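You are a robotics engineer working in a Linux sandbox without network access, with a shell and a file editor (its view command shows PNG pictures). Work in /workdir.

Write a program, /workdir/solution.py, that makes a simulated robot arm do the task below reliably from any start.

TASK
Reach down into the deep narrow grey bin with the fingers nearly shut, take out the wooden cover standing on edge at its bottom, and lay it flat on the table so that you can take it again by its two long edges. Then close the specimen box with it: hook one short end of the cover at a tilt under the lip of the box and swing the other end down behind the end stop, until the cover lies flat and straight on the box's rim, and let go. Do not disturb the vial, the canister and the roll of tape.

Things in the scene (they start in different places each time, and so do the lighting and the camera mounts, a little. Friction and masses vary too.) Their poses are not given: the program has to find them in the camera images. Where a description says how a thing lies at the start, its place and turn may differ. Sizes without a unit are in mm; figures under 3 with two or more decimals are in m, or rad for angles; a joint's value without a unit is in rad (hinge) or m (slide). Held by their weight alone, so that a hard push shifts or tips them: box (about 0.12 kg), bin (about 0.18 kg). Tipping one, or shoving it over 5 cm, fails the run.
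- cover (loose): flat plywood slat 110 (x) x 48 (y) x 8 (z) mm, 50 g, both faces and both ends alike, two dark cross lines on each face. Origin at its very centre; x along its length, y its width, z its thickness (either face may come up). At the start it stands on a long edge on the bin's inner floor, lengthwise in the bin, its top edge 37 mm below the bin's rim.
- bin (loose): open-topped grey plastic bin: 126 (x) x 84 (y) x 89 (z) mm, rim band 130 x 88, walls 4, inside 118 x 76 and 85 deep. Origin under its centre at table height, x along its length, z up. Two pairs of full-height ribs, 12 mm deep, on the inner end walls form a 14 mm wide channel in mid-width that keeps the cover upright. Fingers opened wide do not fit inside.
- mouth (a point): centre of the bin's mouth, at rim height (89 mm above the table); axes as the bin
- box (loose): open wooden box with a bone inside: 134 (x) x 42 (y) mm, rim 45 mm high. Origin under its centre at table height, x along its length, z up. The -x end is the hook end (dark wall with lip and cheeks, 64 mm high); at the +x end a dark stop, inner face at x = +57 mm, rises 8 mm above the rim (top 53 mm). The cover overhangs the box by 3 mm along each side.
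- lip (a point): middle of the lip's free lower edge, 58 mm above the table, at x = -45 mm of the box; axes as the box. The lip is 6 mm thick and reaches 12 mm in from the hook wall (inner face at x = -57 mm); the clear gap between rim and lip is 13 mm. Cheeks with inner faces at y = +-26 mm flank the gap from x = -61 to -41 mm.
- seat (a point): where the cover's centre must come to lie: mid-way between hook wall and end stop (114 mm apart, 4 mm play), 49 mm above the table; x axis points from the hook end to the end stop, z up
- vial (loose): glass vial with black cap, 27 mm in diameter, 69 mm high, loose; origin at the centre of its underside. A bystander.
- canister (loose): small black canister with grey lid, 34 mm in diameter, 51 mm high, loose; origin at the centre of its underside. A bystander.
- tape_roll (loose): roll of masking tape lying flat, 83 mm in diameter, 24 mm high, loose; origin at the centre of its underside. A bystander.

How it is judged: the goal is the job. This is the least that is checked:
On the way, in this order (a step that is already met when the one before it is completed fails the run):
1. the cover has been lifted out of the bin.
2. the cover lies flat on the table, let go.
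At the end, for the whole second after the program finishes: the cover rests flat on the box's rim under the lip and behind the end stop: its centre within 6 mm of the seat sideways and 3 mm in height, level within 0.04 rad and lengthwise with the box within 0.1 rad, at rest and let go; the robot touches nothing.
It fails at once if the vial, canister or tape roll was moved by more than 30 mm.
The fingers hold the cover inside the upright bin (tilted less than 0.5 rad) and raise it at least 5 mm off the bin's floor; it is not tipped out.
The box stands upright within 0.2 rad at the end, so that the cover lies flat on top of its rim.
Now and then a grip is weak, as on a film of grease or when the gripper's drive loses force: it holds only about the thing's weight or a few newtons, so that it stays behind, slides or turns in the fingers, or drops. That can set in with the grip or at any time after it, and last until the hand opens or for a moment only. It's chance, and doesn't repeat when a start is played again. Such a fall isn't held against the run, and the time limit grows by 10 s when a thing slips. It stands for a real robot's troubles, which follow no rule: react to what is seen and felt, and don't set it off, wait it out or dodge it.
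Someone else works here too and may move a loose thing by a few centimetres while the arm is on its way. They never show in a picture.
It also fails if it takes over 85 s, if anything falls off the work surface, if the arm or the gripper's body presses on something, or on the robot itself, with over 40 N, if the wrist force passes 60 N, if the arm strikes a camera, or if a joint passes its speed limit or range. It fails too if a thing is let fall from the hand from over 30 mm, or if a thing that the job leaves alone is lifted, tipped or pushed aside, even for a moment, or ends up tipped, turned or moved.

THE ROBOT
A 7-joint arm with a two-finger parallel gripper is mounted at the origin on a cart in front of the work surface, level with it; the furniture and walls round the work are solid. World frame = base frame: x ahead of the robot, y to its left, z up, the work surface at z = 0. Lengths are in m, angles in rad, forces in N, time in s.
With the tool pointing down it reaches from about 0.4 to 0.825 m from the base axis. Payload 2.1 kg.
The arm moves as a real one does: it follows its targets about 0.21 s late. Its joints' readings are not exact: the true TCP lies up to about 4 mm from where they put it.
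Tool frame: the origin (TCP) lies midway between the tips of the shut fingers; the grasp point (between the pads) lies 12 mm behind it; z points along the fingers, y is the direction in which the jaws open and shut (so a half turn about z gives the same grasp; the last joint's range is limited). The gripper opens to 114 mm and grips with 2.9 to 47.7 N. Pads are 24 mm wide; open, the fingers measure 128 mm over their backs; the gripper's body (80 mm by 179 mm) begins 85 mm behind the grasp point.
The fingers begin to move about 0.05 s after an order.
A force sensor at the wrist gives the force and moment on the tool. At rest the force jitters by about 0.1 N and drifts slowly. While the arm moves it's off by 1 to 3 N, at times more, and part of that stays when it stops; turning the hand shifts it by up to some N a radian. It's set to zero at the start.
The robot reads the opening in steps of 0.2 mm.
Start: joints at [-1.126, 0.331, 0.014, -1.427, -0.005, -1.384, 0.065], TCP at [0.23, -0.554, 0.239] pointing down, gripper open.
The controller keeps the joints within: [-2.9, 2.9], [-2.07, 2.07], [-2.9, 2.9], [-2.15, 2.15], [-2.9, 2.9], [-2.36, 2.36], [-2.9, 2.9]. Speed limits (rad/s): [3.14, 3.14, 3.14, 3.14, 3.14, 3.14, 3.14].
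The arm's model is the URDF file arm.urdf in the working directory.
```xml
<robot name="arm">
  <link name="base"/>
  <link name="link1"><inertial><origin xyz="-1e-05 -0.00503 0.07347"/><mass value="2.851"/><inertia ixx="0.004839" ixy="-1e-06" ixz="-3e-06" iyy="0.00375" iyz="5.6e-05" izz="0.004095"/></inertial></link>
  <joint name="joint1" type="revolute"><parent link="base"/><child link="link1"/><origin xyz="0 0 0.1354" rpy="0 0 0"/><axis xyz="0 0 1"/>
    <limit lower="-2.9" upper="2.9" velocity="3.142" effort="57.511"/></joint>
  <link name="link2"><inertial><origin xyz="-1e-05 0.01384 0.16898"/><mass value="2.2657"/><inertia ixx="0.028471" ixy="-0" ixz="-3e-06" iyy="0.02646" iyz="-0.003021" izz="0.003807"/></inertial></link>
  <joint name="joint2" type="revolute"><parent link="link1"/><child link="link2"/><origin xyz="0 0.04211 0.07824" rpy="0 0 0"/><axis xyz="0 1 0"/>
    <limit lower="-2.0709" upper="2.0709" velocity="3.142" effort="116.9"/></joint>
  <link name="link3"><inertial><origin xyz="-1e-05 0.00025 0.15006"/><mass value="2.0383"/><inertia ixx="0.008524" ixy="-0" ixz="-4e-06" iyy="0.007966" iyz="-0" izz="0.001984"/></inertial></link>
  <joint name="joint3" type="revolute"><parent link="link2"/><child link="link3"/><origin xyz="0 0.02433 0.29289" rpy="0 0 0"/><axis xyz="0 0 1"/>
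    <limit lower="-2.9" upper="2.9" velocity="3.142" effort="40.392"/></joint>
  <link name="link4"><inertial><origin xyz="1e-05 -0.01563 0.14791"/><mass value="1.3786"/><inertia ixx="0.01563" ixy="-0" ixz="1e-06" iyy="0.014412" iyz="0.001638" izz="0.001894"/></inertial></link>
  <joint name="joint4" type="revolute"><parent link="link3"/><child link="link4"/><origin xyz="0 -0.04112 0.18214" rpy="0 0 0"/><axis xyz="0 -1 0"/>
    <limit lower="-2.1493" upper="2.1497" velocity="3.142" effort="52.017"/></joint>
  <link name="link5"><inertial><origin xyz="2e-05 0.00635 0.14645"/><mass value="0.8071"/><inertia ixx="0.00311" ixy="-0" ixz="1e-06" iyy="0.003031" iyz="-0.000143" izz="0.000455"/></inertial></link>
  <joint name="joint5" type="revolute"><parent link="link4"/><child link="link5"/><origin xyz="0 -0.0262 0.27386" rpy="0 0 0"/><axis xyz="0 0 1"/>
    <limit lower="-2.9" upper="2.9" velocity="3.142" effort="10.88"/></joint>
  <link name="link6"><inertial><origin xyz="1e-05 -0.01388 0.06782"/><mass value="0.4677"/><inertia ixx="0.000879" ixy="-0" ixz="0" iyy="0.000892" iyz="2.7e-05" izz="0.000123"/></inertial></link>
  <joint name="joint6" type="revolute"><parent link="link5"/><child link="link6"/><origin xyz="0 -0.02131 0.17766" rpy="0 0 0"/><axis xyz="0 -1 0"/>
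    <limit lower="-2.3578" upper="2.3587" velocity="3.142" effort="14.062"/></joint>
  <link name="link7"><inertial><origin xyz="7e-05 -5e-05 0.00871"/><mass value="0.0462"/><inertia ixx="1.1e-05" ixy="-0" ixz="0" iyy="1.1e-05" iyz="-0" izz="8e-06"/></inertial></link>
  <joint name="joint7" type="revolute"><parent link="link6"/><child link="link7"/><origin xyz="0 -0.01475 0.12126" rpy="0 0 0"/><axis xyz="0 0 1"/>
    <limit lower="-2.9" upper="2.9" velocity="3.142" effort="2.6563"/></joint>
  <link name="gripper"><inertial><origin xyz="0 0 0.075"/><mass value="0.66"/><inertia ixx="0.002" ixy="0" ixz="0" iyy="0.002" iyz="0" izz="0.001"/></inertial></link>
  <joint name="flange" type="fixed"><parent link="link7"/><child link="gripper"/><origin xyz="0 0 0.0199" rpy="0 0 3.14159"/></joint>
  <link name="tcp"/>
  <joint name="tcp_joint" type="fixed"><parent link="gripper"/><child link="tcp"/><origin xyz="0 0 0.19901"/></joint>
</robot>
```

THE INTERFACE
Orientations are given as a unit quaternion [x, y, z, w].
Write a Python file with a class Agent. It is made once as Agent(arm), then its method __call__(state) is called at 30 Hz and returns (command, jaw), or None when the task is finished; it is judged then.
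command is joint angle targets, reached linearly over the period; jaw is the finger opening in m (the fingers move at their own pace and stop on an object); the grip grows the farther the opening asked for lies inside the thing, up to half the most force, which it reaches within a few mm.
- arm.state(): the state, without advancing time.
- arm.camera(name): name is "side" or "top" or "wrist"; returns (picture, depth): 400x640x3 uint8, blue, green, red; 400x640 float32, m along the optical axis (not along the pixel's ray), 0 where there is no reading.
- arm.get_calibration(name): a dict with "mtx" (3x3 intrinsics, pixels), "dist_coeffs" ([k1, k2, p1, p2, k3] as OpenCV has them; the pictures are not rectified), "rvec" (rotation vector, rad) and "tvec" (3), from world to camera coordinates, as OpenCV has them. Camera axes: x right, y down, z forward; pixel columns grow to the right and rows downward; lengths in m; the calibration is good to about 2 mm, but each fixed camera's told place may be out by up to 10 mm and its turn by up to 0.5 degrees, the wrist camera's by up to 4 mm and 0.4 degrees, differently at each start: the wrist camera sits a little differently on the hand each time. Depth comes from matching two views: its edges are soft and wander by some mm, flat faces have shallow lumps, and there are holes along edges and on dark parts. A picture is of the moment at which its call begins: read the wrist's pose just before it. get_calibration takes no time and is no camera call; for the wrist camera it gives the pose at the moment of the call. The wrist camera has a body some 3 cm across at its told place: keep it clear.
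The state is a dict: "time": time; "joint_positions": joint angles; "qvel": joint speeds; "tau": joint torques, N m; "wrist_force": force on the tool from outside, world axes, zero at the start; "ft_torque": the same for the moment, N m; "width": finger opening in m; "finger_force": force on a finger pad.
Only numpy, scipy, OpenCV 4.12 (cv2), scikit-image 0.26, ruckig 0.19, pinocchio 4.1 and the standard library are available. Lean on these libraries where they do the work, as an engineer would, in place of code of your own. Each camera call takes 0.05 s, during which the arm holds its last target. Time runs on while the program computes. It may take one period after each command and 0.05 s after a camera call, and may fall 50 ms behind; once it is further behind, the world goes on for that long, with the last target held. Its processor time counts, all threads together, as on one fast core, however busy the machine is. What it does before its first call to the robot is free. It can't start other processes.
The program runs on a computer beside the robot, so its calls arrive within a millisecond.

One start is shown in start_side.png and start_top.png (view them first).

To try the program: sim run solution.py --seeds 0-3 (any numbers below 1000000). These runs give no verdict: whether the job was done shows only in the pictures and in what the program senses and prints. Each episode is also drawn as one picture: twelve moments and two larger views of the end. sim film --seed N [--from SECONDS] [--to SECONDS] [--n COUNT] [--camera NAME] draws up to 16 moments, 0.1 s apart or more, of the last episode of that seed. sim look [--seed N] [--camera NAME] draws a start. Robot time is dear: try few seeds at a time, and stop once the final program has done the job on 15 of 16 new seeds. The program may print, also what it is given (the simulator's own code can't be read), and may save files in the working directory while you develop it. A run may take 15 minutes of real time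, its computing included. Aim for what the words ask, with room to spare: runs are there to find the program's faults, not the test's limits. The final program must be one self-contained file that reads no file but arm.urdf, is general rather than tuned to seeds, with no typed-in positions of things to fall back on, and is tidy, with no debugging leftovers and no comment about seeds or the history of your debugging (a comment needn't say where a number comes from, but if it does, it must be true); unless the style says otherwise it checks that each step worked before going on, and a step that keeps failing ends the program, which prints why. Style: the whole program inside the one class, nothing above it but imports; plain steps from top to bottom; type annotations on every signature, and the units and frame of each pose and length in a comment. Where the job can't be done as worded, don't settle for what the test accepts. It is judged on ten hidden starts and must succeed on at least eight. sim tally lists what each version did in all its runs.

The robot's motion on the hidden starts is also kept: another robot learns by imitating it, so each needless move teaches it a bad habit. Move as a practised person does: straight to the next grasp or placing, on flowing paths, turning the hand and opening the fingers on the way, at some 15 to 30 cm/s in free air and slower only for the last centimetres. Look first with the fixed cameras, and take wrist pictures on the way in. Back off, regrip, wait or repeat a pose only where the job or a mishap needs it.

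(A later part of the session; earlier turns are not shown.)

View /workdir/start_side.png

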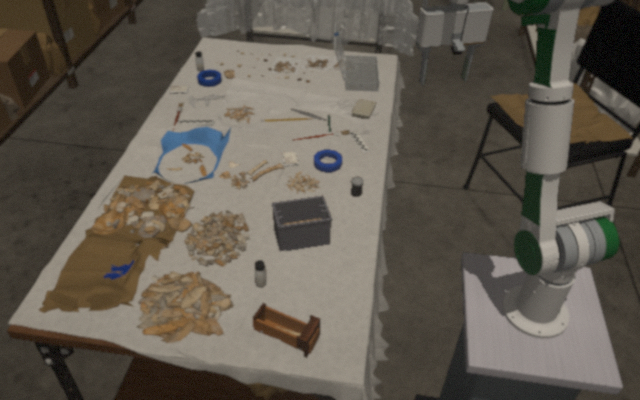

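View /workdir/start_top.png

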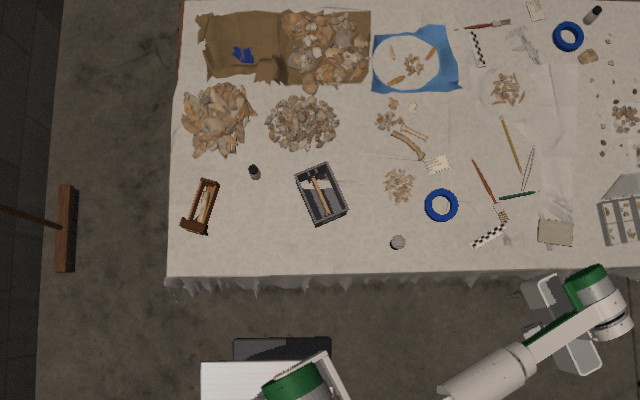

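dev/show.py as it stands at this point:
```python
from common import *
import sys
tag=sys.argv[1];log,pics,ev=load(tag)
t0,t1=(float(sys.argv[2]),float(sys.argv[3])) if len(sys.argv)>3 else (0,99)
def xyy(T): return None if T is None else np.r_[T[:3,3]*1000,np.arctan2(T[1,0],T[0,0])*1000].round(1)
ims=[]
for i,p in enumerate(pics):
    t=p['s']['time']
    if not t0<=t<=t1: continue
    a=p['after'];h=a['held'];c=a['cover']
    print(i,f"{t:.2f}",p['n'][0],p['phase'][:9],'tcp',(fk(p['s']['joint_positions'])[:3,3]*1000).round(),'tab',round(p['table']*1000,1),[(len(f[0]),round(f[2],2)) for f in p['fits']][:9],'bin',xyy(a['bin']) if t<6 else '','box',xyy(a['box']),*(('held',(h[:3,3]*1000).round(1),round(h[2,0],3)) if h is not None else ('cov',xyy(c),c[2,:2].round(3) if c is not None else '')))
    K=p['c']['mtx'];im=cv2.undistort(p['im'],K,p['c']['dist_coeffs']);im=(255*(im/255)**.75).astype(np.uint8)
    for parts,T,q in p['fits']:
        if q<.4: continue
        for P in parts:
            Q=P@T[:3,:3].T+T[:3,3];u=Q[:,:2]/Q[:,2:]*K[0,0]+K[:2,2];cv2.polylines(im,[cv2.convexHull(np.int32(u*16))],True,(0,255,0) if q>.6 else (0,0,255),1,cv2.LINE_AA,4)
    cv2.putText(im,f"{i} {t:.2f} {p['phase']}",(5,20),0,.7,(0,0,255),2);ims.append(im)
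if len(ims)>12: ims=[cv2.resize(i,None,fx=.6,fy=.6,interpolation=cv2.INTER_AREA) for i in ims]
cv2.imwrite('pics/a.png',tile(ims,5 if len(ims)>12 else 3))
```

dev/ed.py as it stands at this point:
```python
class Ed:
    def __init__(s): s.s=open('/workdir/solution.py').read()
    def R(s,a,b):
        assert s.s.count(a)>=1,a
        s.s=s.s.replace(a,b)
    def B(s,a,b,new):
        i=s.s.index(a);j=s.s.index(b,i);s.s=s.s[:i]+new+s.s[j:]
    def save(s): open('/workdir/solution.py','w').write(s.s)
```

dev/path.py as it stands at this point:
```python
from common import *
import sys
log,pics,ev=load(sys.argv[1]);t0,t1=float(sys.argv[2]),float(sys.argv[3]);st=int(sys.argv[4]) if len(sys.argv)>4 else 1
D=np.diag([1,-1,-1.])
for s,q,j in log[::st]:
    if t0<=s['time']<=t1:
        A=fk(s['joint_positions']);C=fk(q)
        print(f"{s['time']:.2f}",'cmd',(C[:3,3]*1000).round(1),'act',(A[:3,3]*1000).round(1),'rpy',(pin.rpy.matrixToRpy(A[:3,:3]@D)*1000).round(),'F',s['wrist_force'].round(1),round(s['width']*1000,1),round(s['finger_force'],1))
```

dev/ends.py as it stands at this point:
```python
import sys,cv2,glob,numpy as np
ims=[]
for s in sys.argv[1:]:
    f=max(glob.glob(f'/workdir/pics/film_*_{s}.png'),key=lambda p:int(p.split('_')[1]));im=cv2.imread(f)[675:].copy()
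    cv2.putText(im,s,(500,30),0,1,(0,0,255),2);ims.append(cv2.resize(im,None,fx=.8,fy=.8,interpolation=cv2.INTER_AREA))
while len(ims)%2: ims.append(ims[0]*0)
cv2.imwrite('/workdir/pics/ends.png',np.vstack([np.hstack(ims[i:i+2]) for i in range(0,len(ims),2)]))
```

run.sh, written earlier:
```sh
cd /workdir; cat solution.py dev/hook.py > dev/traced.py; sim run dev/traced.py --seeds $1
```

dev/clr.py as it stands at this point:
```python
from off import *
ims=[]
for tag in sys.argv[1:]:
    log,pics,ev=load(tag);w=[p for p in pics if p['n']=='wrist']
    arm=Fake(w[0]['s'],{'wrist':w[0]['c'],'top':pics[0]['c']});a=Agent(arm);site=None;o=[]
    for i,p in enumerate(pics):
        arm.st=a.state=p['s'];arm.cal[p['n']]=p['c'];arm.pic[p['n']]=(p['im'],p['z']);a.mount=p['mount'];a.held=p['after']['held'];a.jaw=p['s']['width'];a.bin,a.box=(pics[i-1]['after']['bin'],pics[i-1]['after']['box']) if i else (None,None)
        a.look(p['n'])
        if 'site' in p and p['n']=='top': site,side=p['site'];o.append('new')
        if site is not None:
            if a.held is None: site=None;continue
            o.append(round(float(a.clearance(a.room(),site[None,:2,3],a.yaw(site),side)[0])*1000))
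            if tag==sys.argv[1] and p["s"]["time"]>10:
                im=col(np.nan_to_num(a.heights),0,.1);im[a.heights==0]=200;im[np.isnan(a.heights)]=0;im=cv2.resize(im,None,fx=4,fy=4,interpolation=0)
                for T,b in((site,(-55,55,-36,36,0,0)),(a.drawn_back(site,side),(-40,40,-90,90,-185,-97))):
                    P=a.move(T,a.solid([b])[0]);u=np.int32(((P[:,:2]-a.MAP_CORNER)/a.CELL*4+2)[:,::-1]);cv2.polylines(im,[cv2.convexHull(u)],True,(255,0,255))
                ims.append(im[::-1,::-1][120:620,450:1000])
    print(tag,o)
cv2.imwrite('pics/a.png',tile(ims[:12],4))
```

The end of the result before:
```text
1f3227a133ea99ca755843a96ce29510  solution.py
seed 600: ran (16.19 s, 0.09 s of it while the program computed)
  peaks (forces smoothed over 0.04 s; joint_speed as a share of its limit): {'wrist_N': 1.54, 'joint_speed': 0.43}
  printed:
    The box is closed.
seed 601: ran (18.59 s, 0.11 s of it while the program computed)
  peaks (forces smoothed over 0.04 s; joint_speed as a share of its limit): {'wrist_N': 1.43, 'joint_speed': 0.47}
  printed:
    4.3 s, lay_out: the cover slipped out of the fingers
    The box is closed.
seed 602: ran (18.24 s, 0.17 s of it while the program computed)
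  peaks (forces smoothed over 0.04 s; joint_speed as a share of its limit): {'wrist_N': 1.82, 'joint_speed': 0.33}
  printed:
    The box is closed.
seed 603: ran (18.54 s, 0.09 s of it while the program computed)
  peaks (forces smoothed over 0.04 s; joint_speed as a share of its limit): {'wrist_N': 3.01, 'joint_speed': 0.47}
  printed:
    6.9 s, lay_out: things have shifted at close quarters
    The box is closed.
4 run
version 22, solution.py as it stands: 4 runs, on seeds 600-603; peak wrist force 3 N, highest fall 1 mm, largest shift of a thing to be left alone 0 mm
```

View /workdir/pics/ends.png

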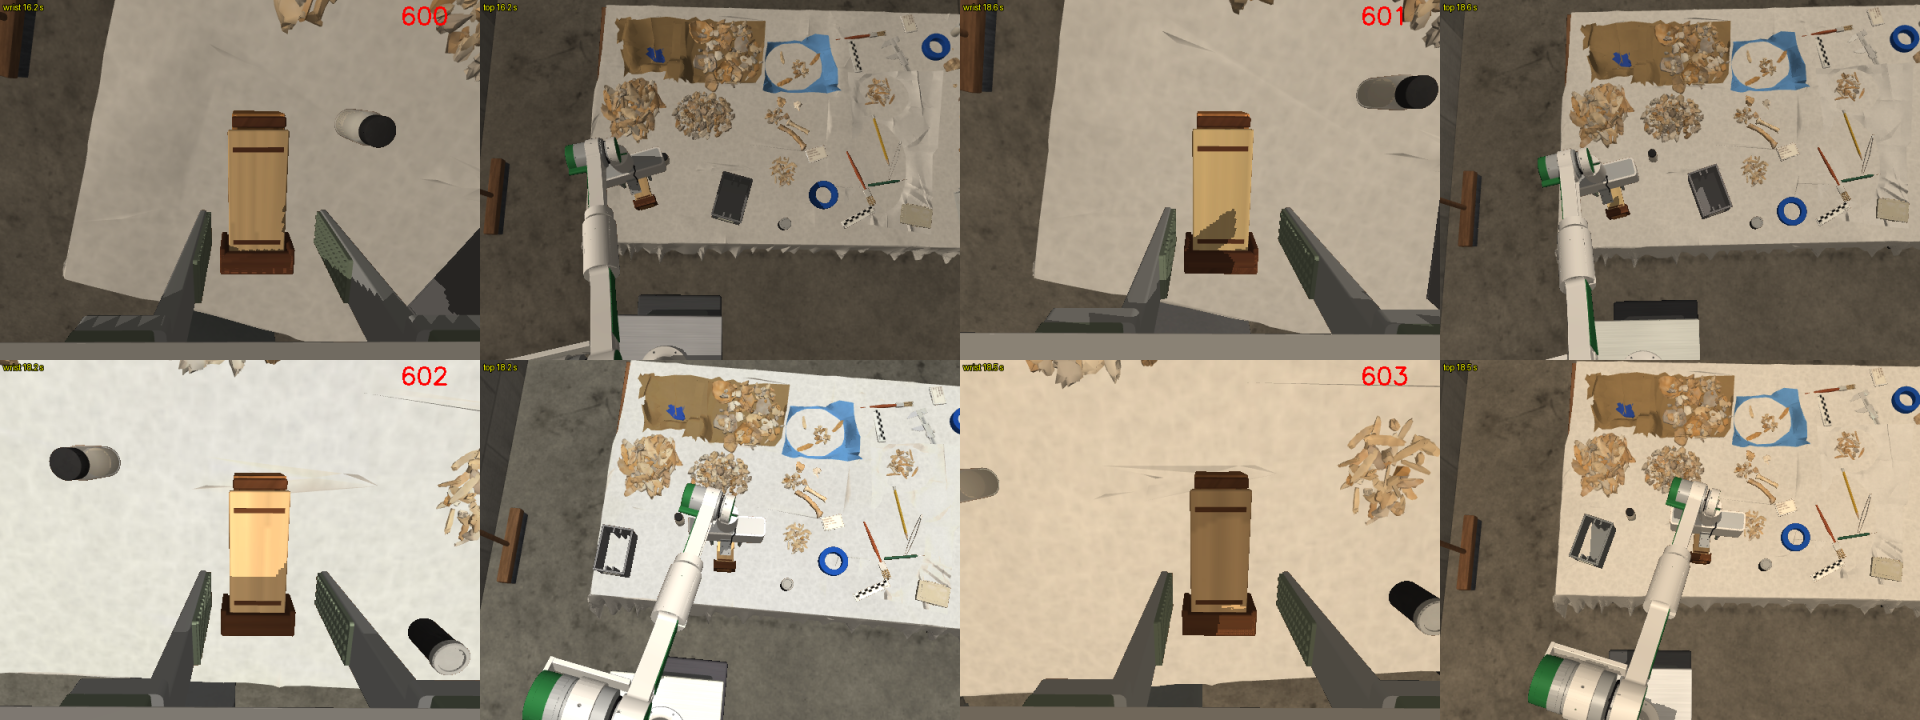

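```bash
cd /workdir && sim film --seed 603 --from 5.4 --to 10 --n 16 --camera wrist
```

```bash
cd /workdir && sleep 1; ls -t pics | head -2
```

```text
picture: /workdir/pics/part_6_603.png
```

```text
part_6_603.png
ends.png
```

View /workdir/pics/part_6_603.png

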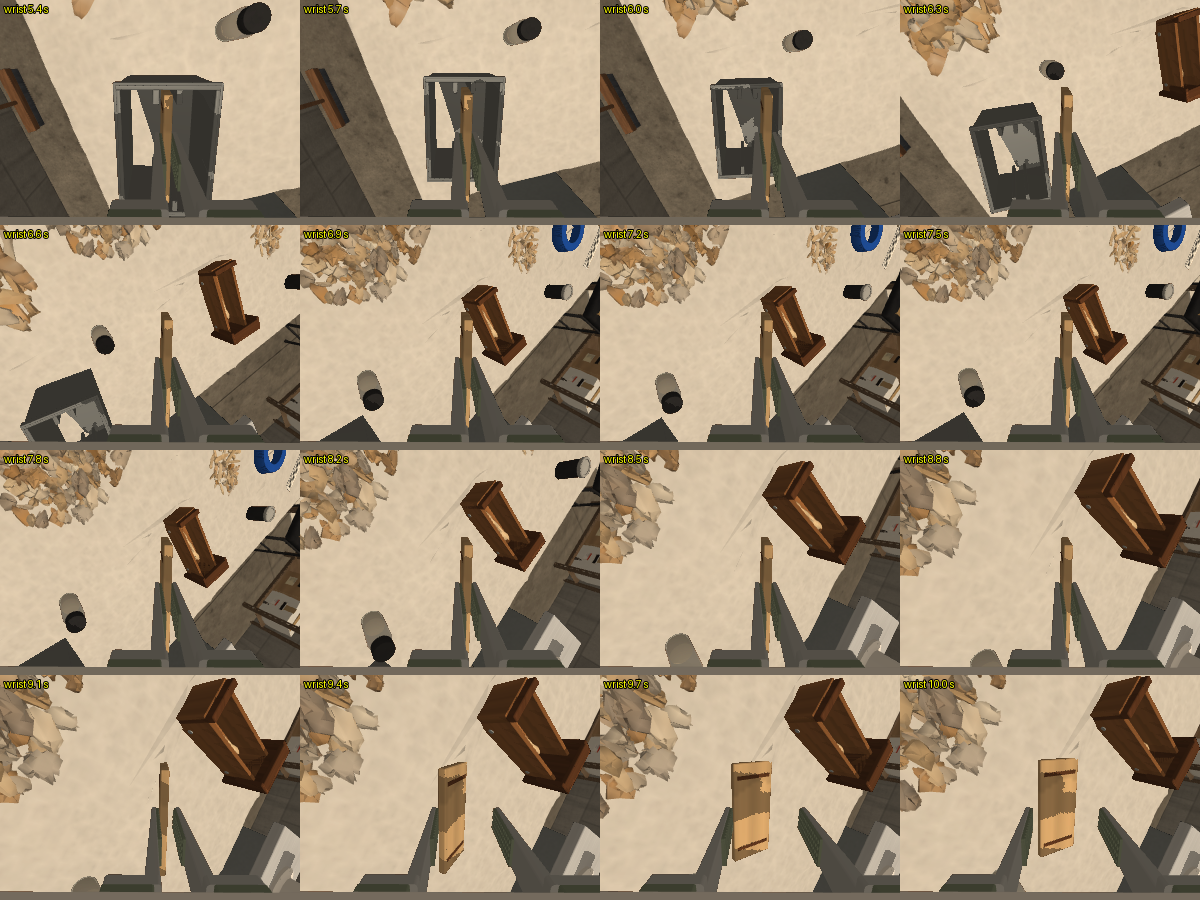

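```bash
cd /workdir && bash dev/run.sh 603 | tee /tmp/o.txt; T=$(grep -oE '^ +[0-9]{5} ' /tmp/o.txt | tr -d ' '); sed -i 's/ and p\["s"\]\["time"\]>10:/:/; s/\[120:620,450:1000\]/[160:620,350:900]/' dev/clr.py; python3 dev/show.py $T 5 9 | cut -c1-200; python3 dev/clr.py $T
```

View /workdir/pics/a.png

```text
seed 603: ran (18.12 s, 0.05 s of it while the program computed)
  peaks (forces smoothed over 0.04 s; joint_speed as a share of its limit): {'wrist_N': 1.53, 'joint_speed': 0.45}
  printed:
    The box is closed.
    38386 0.0:take_cover 4.8:lay_down 4.8:lift 9.8:take_cover 11.0:carry_to_box 11.0:lift 13.6:hook_and_swing 15.8:let_go
    seat mm [ 1.  -0.1 -0. ] tilt [0.009 0.001] yaw -0.001 mount [ 1.8 -0.7  0.4  0.5 -1.4 -0.9]
seed 603 drawn, picture: /workdir/pics/film_108_603.png
1 run
10 5.92 w lift tcp [505. 123. 135.] tab -1.3 [(1, 0.96)] bin [ 505.2  129.8   -2.2 2833. ] box [ 517.5 -185.8    0.4  -86.6] held [-2.1  0.   3.5] -0.008
11 6.37 w lift tcp [507.  69. 141.] tab -1.0 [(1, 0.99), (6, 1.0)] bin  box [ 517.9 -185.8    1.3  -87.4] held [-2.3  0.   3.1] -0.015
12 6.65 w lift tcp [508.  29. 141.] tab -0.7 [(1, 0.96), (6, 1.0)] bin  box [ 518.1 -185.7    1.3  -88. ] held [-2.3  0.   3.1] -0.011
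13 7.00 w lift tcp [510. -20. 138.] tab -0.6 [(1, 0.97), (6, 1.0)] bin  box [ 518.2 -185.5    1.   -88.4] held [-2.4  0.   3.1] -0.017
14 7.35 w lift tcp [508. -50. 102.] tab -0.6 [(1, 0.96), (6, 1.0)] bin  box [ 518.6 -185.     0.8  -87.4] held [-2.3  0.   3. ] -0.014
38386 ['new', 30, 9, 11, 15, 13, 15]
```

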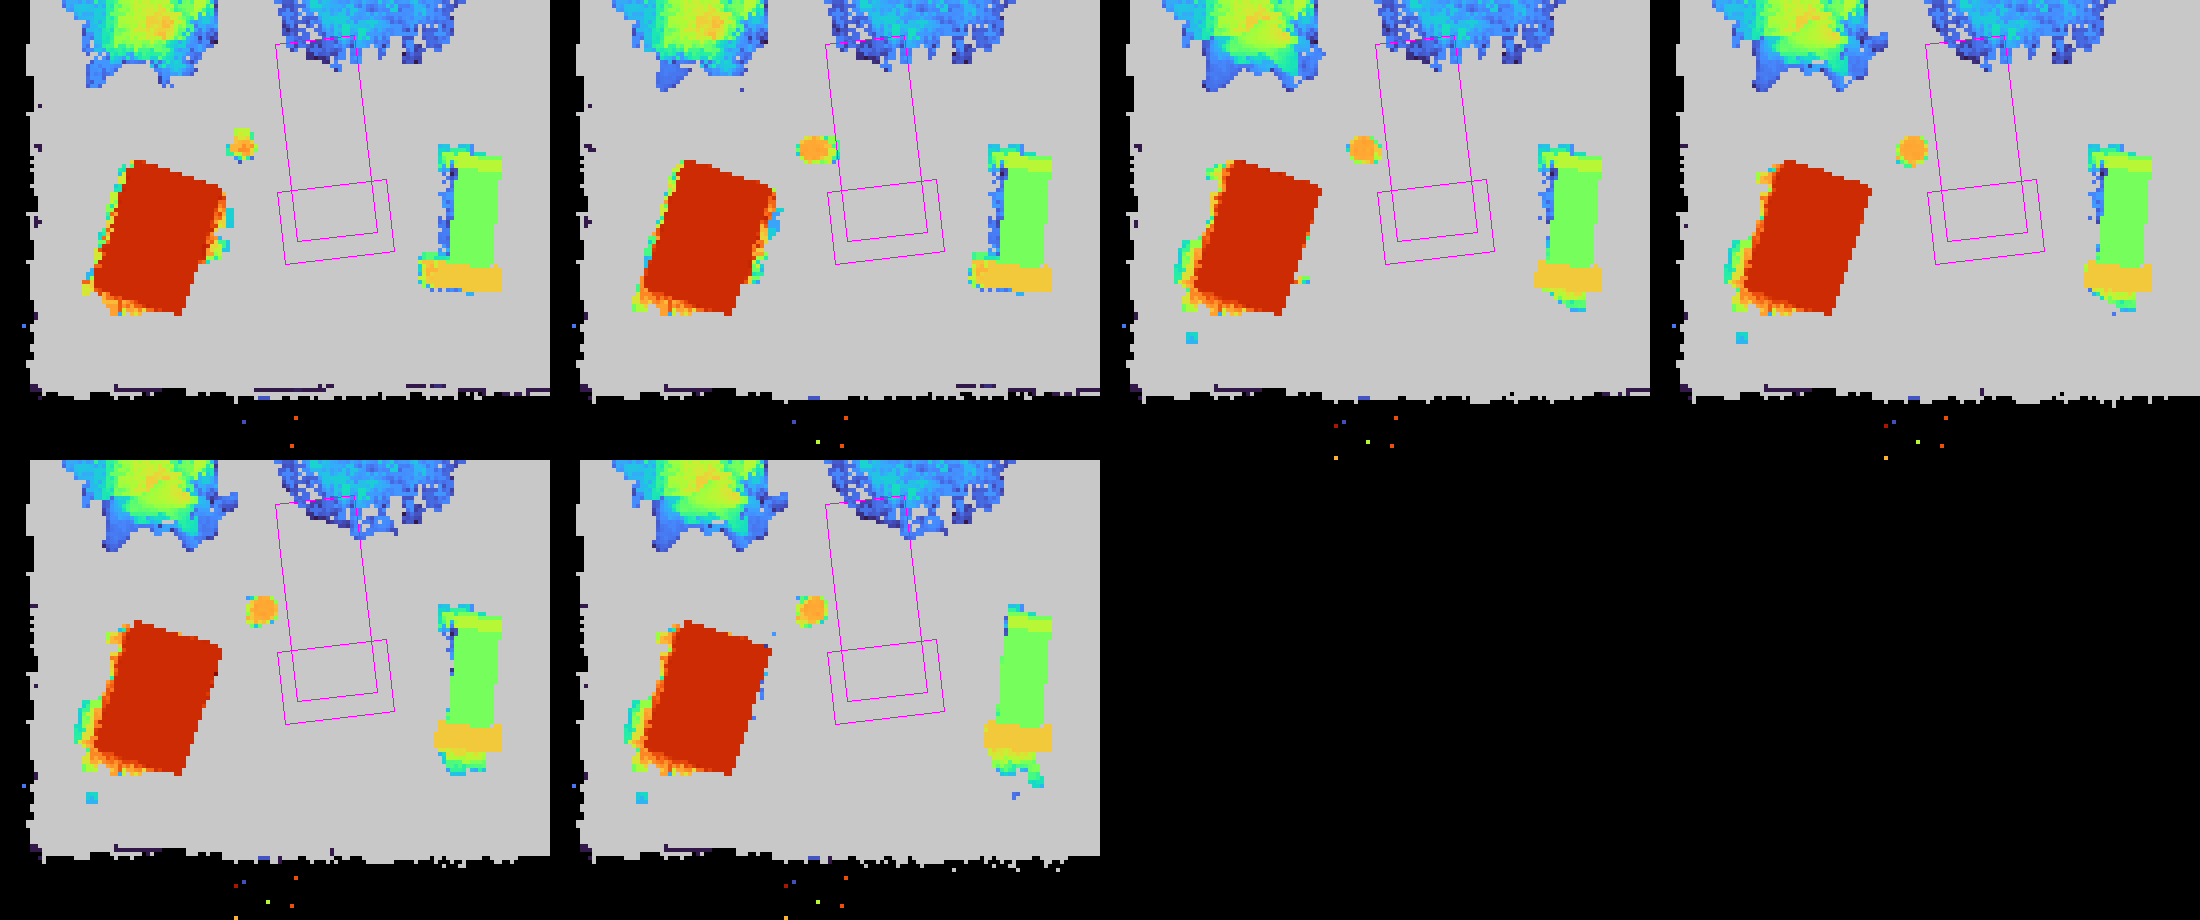

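```bash
cd /workdir && python3 - <<'E'
import sys;sys.path.insert(0,'dev')
from ed import Ed
e=Ed()
e.R('''            if self.clearance(self.room(), site[None, :2, 3], self.yaw(site), side) < 0.007:
''','''            needed = 0.014 if self.goal[2] > height - 0.01 else 0.004  # m; a change is cheap only on the way there
            if self.clearance(self.room(), site[None, :2, 3], self.yaw(site), side) < needed:
''')
e.save()
E
python3 -m pyflakes solution.py; awk '{ if (length($0)>120) print FNR": "$0 }' solution.py; bash dev/run.sh 603;  python3 dev/show.py 38386 5 9 | cut -c1-200; python3 dev/clr.py 38386; python3 dev/path.py 38386 5.4 8.4 3
```

```text
seed 603: ran (17.75 s, 0.08 s of it while the program computed)
  peaks (forces smoothed over 0.04 s; joint_speed as a share of its limit): {'wrist_N': 1.51, 'joint_speed': 0.45}
  printed:
    The box is closed.
    38386 0.0:take_cover 4.8:lay_down 4.8:lift 9.8:take_cover 11.0:carry_to_box 11.0:lift 13.7:hook_and_swing 15.5:let_go
    seat mm [ 0.   0.2 -0.2] tilt [0.003 0.001] yaw 0.003 mount [ 1.8 -0.7  0.4  0.5 -1.4 -0.9]
seed 603 drawn, picture: /workdir/pics/film_109_603.png
1 run
10 5.95 w lift tcp [505. 123. 135.] tab -1.3 [(1, 0.97)] bin [ 505.2  129.8   -2.1 2833.3] box [ 517.4 -185.8    0.4  -86.5] held [-2.1 -0.   3.4] -0.01
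11 6.40 w lift tcp [507.  62. 141.] tab -0.9 [(1, 0.96), (6, 1.0)] bin  box [ 517.9 -185.6    1.3  -87.2] held [-2.3  0.   3.2] -0.015
12 6.68 w lift tcp [508.  13. 141.] tab -0.6 [(1, 0.99), (6, 1.0)] bin  box [ 518.1 -185.5    1.3  -87.4] held [-2.4  0.1  3.5] -0.013
13 7.03 w lift tcp [510. -36. 138.] tab -0.6 [(1, 0.96), (6, 1.0)] bin  box [ 518.3 -185.4    1.   -86.2] held [-2.4  0.1  3.5] -0.015
14 7.38 w lift tcp [508. -66. 102.] tab -0.5 [(1, 1.0), (6, 0.99)] bin  box [ 518.3 -185.     0.7  -87.8] held [-2.3  0.   3.5] -0.008
38386 ['new', 33, 11, 11, 13, 13, 15]
5.48 cmd [505.1 129.5 118. ] act [506.4 129.1  73. ] rpy [  -2.   -3. -309.] F [ 1.   0.8 -2. ] 7.9 23.8
5.58 cmd [505.1 129.3 132.8] act [506.1 129.1  91.5] rpy [  -2.   -2. -309.] F [-0.8  1.6 -1.1] 7.9 23.8
5.68 cmd [505.1 126.8 139.2] act [506.1 129.  109.5] rpy [  -2.   -2. -309.] F [-0.6  1.2 -0.6] 7.9 23.8
5.78 cmd [505.2 119.2 140.1] act [505.9 128.7 123.9] rpy [  -4.   -2. -313.] F [1.  0.6 0. ] 7.9 23.8
5.88 cmd [505.4 106.3 140.2] act [505.2 126.6 131.5] rpy [ -15.    0. -329.] F [-0.5  0.6 -0. ] 7.9 23.8
6.03 cmd [505.7  89.8 140.2] act [505.3 115.5 137.7] rpy [ -52.    1. -400.] F [-0.7  1.3 -0.1] 7.9 23.8
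6.13 cmd [506.1  69.1 140.3] act [505.1 106.4 139.2] rpy [ -82.    2. -464.] F [-0.5  1.8 -1.2] 7.9 23.8
6.23 cmd [506.5  45.  140.4] act [505.4  93.9 140. ] rpy [-122.    3. -544.] F [-1.2  2.  -0.4] 7.9 23.8
6.33 cmd [506.9  23.3 140.4] act [506.   76.3 140.4] rpy [-169.    6. -640.] F [-1.1  0.   0.6] 7.9 23.8
6.48 cmd [507.2   6.  140.5] act [507.4  44.8 140.7] rpy [-245.    9. -796.] F [ 0.7  2.  -0.6] 7.9 23.8
6.58 cmd [507.5 -10.9 140.6] act [507.6  26.5 141.1] rpy [-289.   10. -887.] F [-0.5 -0.5  0.1] 7.9 23.8
6.68 cmd [507.7 -27.6 140.6] act [508.   13.1 141.4] rpy [-334.   11. -974.] F [-0.2 -0.5 -0.5] 7.9 23.8
6.83 cmd [508.2 -43.9 138.4] act [508.5 -10.7 141.3] rpy [ -401.    12. -1112.] F [-0.7 -1.  -1.6] 7.9 23.8
6.93 cmd [508.4 -57.  128.8] act [509.  -22.9 141.1] rpy [ -444.    12. -1195.] F [-1.1 -0.7 -0.1] 7.9 23.8
7.03 cmd [508.5 -64.9 113.7] act [509.8 -36.  138. ] rpy [ -488.    11. -1282.] F [ 0.4  0.2 -1. ] 7.9 23.8
7.18 cmd [508.6 -67.5  97.8] act [509.6 -55.6 126.3] rpy [ -542.     9. -1390.] F [-0.2 -0.1 -0.4] 7.9 23.8
7.28 cmd [508.6 -67.7  81.8] act [508.7 -62.1 115.5] rpy [ -566.     9. -1430.] F [ 0.3  0.4 -0.4] 7.9 23.8
7.38 cmd [508.6 -67.7  65.8] act [507.8 -65.8 101.7] rpy [ -581.    10. -1454.] F [-0.2  0.1 -1.5] 7.9 23.8
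7.53 cmd [508.6 -67.7  50.2] act [508.8 -66.8  81.6] rpy [ -588.    12. -1465.] F [-1.2 -0.7 -0. ] 7.9 23.8
7.63 cmd [508.6 -67.6  37.4] act [508.8 -66.5  68.7] rpy [ -589.    12. -1467.] F [ 0.8 -0.6 -0.3] 7.9 23.8
7.73 cmd [508.6 -67.6  29.1] act [508.7 -66.   55. ] rpy [ -591.    10. -1465.] F [-0.4  0.8 -0.7] 7.9 23.8
7.83 cmd [508.6 -67.6  26.1] act [508.5 -65.9  42.8] rpy [ -591.     9. -1464.] F [-0.9 -0.2 -0.5] 7.9 23.8
7.93 cmd [508.6 -67.6  26. ] act [508.4 -66.   34. ] rpy [ -592.     8. -1463.] F [-0.2 -0.1 -0.3] 7.9 23.8
8.03 cmd [508.6 -67.6  26. ] act [508.4 -66.7  29.5] rpy [ -591.     7. -1464.] F [-0.3  0.4  0.1] 7.9 23.8
8.13 cmd [508.6 -67.6  26. ] act [508.6 -67.4  27.6] rpy [ -591.     7. -1465.] F [-0.  -0.2 -0.3] 7.9 23.8
8.23 cmd [508.6 -67.6  26. ] act [508.6 -67.9  27. ] rpy [ -590.     7. -1466.] F [ 0.1  0.2 -0.5] 8.4 0.1
8.33 cmd [508.6 -67.6  26. ] act [508.7 -68.1  26.9] rpy [ -590.     7. -1467.] F [-0.   0.1 -0.2] 18.2 0.1
```

```bash
cd /workdir && md5sum solution.py; sim run solution.py --seeds 700-703 | grep -v drawn; python3 dev/ends.py 700 701 702 703; sim tally | tail -1
```

View /workdir/pics/ends.png

```text
702a77b9b9f8adbb5ede6f1ba929f816  solution.py
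seed 700: ran (17.67 s, 0.07 s of it while the program computed)
  peaks (forces smoothed over 0.04 s; joint_speed as a share of its limit): {'wrist_N': 1.81, 'joint_speed': 0.58}; upsets: ['box was moved 31 mm at 1.6 s']
  printed:
    The box is closed.
seed 701: ran (17.64 s, 0.09 s of it while the program computed)
  peaks (forces smoothed over 0.04 s; joint_speed as a share of its limit): {'wrist_N': 1.32, 'joint_speed': 0.49}; upsets: ['box was moved 23 mm at 2.0 s']
  printed:
    The box is closed.
seed 702: ran (15.59 s, 0.09 s of it while the program computed)
  peaks (forces smoothed over 0.04 s; joint_speed as a share of its limit): {'wrist_N': 1.86, 'joint_speed': 0.36}
  printed:
    The box is closed.
seed 703: ran (17.47 s, 0.08 s of it while the program computed)
  peaks (forces smoothed over 0.04 s; joint_speed as a share of its limit): {'wrist_N': 1.81, 'joint_speed': 0.36}
  printed:
    The box is closed.
4 run
version 25, solution.py as it stands: 4 runs, on seeds 700-703; peak wrist force 2 N, highest fall 2 mm, largest shift of a thing to be left alone 0 mm
```

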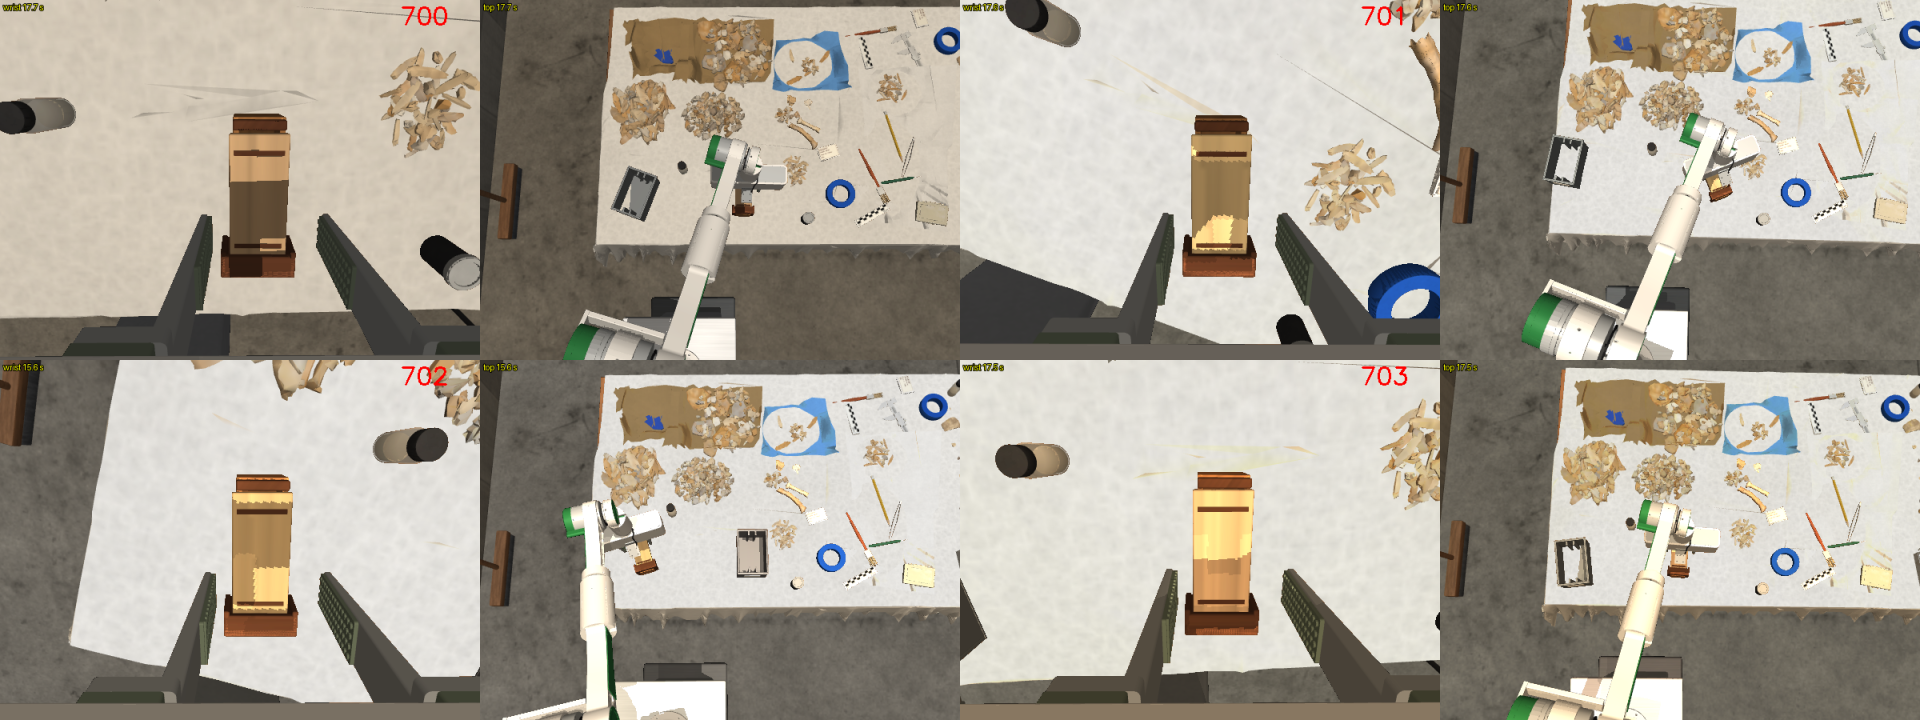

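```bash
cd /workdir && sim run solution.py --seeds 704-707 | grep -v drawn; python3 dev/ends.py 704 705 706 707; sim tally | tail -1
```

View /workdir/pics/ends.png

```text
seed 704: ran (20.47 s, 0.08 s of it while the program computed)
  peaks (forces smoothed over 0.04 s; joint_speed as a share of its limit): {'wrist_N': 1.53, 'joint_speed': 0.48}; upsets: ['box was moved 15 mm at 2.0 s']
  printed:
    11.6 s, close_box: the cover slipped out of the fingers
    The box is closed.
seed 705: ran (16.27 s, 0.08 s of it while the program computed)
  peaks (forces smoothed over 0.04 s; joint_speed as a share of its limit): {'wrist_N': 1.36, 'joint_speed': 0.52}; upsets: ['box was moved 32 mm at 5.4 s']
  printed:
    The box is closed.
seed 706: ran (15.62 s, 0.09 s of it while the program computed)
  peaks (forces smoothed over 0.04 s; joint_speed as a share of its limit): {'wrist_N': 2.12, 'joint_speed': 0.47}
  printed:
    The box is closed.
seed 707: ran (42.1 s, 0.08 s of it while the program computed)
  peaks (forces smoothed over 0.04 s; joint_speed as a share of its limit): {'wrist_N': 2.02, 'joint_speed': 0.59}
  printed:
    5.7 s, lay_out: the cover slipped out of the fingers
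    17.0 s, lay_out: the cover is not where it was
    22.4 s, close_box: the cover is not where it was
    26.9 s, close_box: the cover is not where it was
    31.6 s, close_box: the cover is not where it was
    36.1 s, close_box: the cover is not where it was
    40.8 s, close_box: the cover is not where it was
    Giving up: close_box failed 5 times, last because the cover is not where it was.
4 run
version 25, solution.py as it stands: 8 runs, on seeds 700-707; peak wrist force 2 N, highest fall 43 mm, largest shift of a thing to be left alone 1 mm
```

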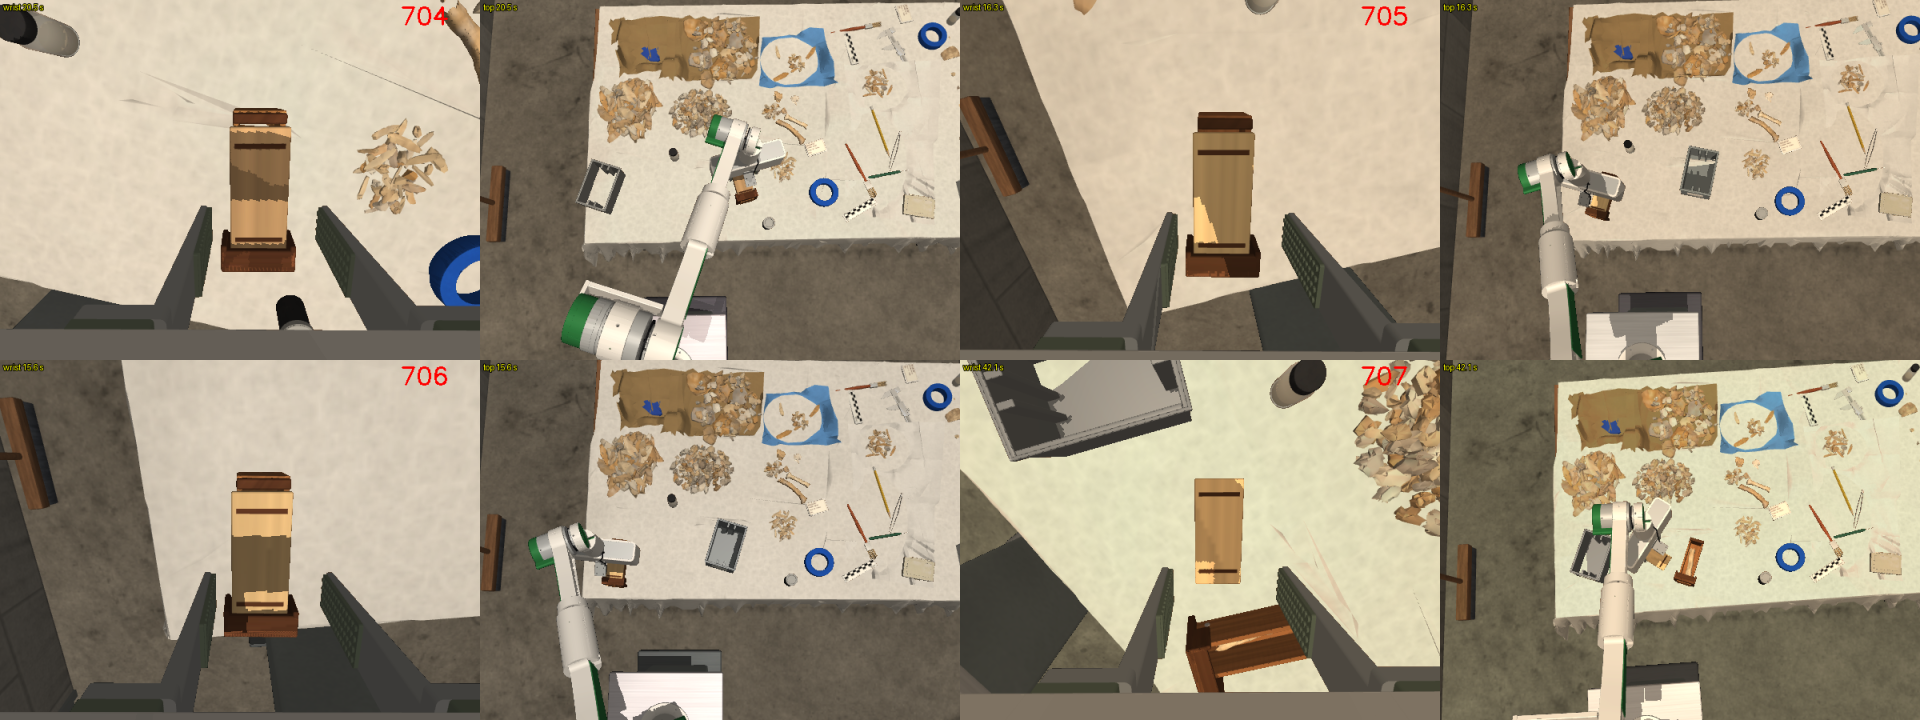

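```bash
cd /workdir && sed 's/TRIES = 5 /TRIES = 2 /' solution.py | cat - dev/hook.py > dev/traced.py; sim run dev/traced.py --seeds 707 | tee /tmp/o.txt; T=$(grep -oE '^ +[0-9]{5} ' /tmp/o.txt | tr -d ' '); python3 dev/show.py $T 3 30 | cut -c1-260
```

View /workdir/pics/a.png

```text
seed 707: ran (22.18 s, 0.08 s of it while the program computed)
  peaks (forces smoothed over 0.04 s; joint_speed as a share of its limit): {'wrist_N': 1.45, 'joint_speed': 0.59}
  printed:
    16.5 s, close_box: the cover is not where it was
    20.8 s, close_box: the cover is nowhere to be seen
    Giving up: close_box failed 2 times, last because the cover is nowhere to be seen.
    86173 0.0:take_cover 4.8:lay_down 4.8:lift 9.9:take_cover 11.1:carry_to_box 11.1:lift 13.7:hook_and_swing 15.6:let_go 16.5:recover
    seat mm [-0.1 -0.3  0.7] tilt [-0.003  0.   ] yaw -0.0 mount [ 0.8  1.8 -1.  -0.2  0.6  0.4]
seed 707 drawn, picture: /workdir/pics/film_118_707.png
1 run
5 3.10 w take_cove tcp [478.  42. 155.] tab -1.2 [(4, 0.77), (2, 1.0), (1, 0.47), (6, 1.0)] bin [ 517.   116.5   -3.3 2780.9] box [ 488.  -159.4   -0.7 -368.9] cov [ 517.   116.5   24.7 2780.9] [0. 1.]
6 3.45 w take_cove tcp [508. 103. 143.] tab -1.7 [(4, 0.55), (2, 1.0), (1, 0.2), (6, 1.0)] bin [ 517.3  116.3   -3.5 2782.9] box [ 488.3 -159.5   -0.7 -369.4] cov [ 517.3  116.3   24.5 2782.9] [0. 1.]
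7 3.80 w take_cove tcp [517. 115. 105.] tab -1.8 [(4, 0.47), (2, 1.0), (1, 0.2)] bin [ 517.3  116.3   -3.3 2782.9] box [ 488.3 -159.5   -0.7 -369.4] cov [ 517.3  116.3   24.7 2782.9] [0. 1.]
8 4.05 w take_cove tcp [518. 116.  72.] tab -1.9 [(4, 0.39), (2, 1.0), (1, 0.33)] bin [ 516.9  116.5   -3.1 2784.3] box [ 488.3 -159.5   -0.7 -369.4] cov [ 516.9  116.5   24.9 2784.3] [0. 1.]
9 4.80 t lay_down tcp [517. 117.  28.] tab -1.9 [] bin [ 516.9  116.5   -3.1 2784.3] box [ 488.3 -159.5   -0.7 -369.4] held [-0.5  0.   2.7] 0.001
10 5.95 w lift tcp [514. 111. 136.] tab -1.9 [(1, 0.09), (1, 0.03), (1, 0.1), (1, 0.24), (1, 0.13), (1, 0.0), (1, 0.28)] bin [ 516.9  116.5   -3.1 2784.3] box [ 488.3 -159.5   -0.7 -369.4] held [-0.5  0.   2.7] 0.001
11 6.40 w lift tcp [514.  68. 141.] tab -1.8 [(1, 0.4), (1, 0.02), (1, 0.12), (1, 0.38), (1, 0.35), (1, 0.0), (1, 0.09), (6, 1.0)] bin  box [ 487.7 -159.2   -1.  -369.5] held [-0.5  0.   2.7] 0.001
12 6.75 w lift tcp [513.  25. 141.] tab -1.7 [(1, 0.62), (6, 0.95)] bin  box [ 487.3 -158.8   -1.1 -368.8] held [-1.  -0.4  1.4] -0.007
13 7.10 w lift tcp [512. -14. 138.] tab -1.5 [(1, 0.9), (6, 1.0)] bin  box [ 486.7 -158.9   -1.3 -367. ] held [-1.1 -0.4  1.3] 0.004
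14 7.45 w lift tcp [510. -40. 102.] tab -1.4 [(1, 0.96), (6, 0.83)] bin  box [ 486.8 -158.8   -1.1 -365.9] held [-1.3 -0.3  1.6] -0.003
15 9.90 w lift tcp [521. -46.  37.] tab -1.5 [(4, 0.85), (1, 0.64), (6, 1.0)] bin  box [ 487.  -158.7   -1.2 -364.8] cov [520.3 -46.4   2.5 964.3] [0. 0.]
16 10.25 w take_cove tcp [520. -50.  35.] tab -1.7 [(4, 0.84), (1, 0.6), (6, 1.0)] bin  box [ 487.1 -158.7   -1.2 -365. ] cov [520.  -46.6   2.1 965.4] [0. 0.]
17 11.87 w lift tcp [521. -48.  78.] tab -1.7 [(1, 0.39), (1, 0.17), (1, 0.37), (1, 0.4), (1, 0.38), (1, 0.3), (1, 0.01), (6, 1.0)] bin  box [ 487.1 -158.7   -1.2 -365.3] held [-0.7  0.  -0.4] 0.0
18 12.22 w lift tcp [517. -66.  94.] tab -1.7 [(1, 0.34), (1, 0.06), (1, 0.35), (1, 0.37), (1, 0.35), (1, 0.32), (1, 0.02), (6, 0.96)] bin  box [ 486.6 -158.8   -1.6 -366.9] held [-0.7  0.  -0.4] 0.0
19 12.57 w lift tcp [517. -99.  96.] tab -1.7 [(1, 0.59), (1, 0.04), (1, 0.57), (1, 0.58), (1, 0.58), (1, 0.5), (1, 0.17), (6, 1.0)] bin  box [ 486.7 -158.7   -1.7 -366.5] held [-2.3 -0.7 -0.6] 0.005
20 12.92 w lift tcp [ 516. -132.   97.] tab -1.6 [(1, 0.65), (6, 1.0)] bin  box [ 486.8 -158.7   -1.7 -366.8] held [-2.3 -0.8 -0.6] 0.002
21 13.33 w lift tcp [ 515. -166.   95.] tab -1.7 [(1, 0.61), (6, 1.0)] bin  box [ 486.9 -158.8   -1.7 -367.1] held [-2.4 -0.7 -0.6] 0.01
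22 13.65 w lift tcp [ 515. -171.   77.] tab -1.7 [(1, 0.67)] bin  box [ 486.9 -158.8   -1.7 -367.1] held [-2.3 -0.7 -0.6] 0.003
23 14.70 w hook_and_ tcp [ 489. -159.   56.] tab -1.6 [(1, 0.79), (6, 1.0)] bin  box [ 486.7 -158.6   -1.9 -366.5] held [-2.3 -0.7 -0.6] 0.004
24 14.95 w hook_and_ tcp [ 489. -160.   54.] tab -1.7 [(1, 0.85), (6, 1.0)] bin  box [ 486.7 -158.7   -2.  -367.6] held [-2.3 -0.7 -0.5] 0.01
25 16.50 w let_go tcp [ 489. -160.  103.] tab -1.5 [(1, 0.56), (1, 0.0)] bin  box [ 486.7 -158.7   -2.  -367.6] cov [ 486.4 -158.9   47.7 -367.9] [ 0.003 -0.   ]
26 17.15 w recover tcp [ 489. -160.  107.] tab -1.6 [(2, 1.0), (1, 0.0)] bin  box [ 486.7 -158.7   -2.  -367.6] cov [ 486.4 -158.9   47.7 -367.9] [ 0.003 -0.   ]
27 17.80 w recover tcp [ 489. -161.  137.] tab -1.6 [(2, 1.0), (1, 0.0)] bin  box [ 486.7 -158.7   -2.  -367.6] cov [ 486.4 -158.9   47.7 -367.9] [ 0.003 -0.   ]
28 19.32 w recover tcp [515. 107. 146.] tab -1.9 [(2, 1.0), (1, 0.0)] bin  box [ 486.7 -158.7   -2.  -367.6] cov [ 486.4 -158.9   47.7 -367.9] [ 0.003 -0.   ]
29 20.83 w recover tcp [ 486. -152.  145.] tab -1.5 [(2, 1.0), (1, 0.0)] bin  box [ 486.7 -158.7   -2.  -367.6] cov [ 486.4 -158.9   47.7 -367.9] [ 0.003 -0.   ]
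```

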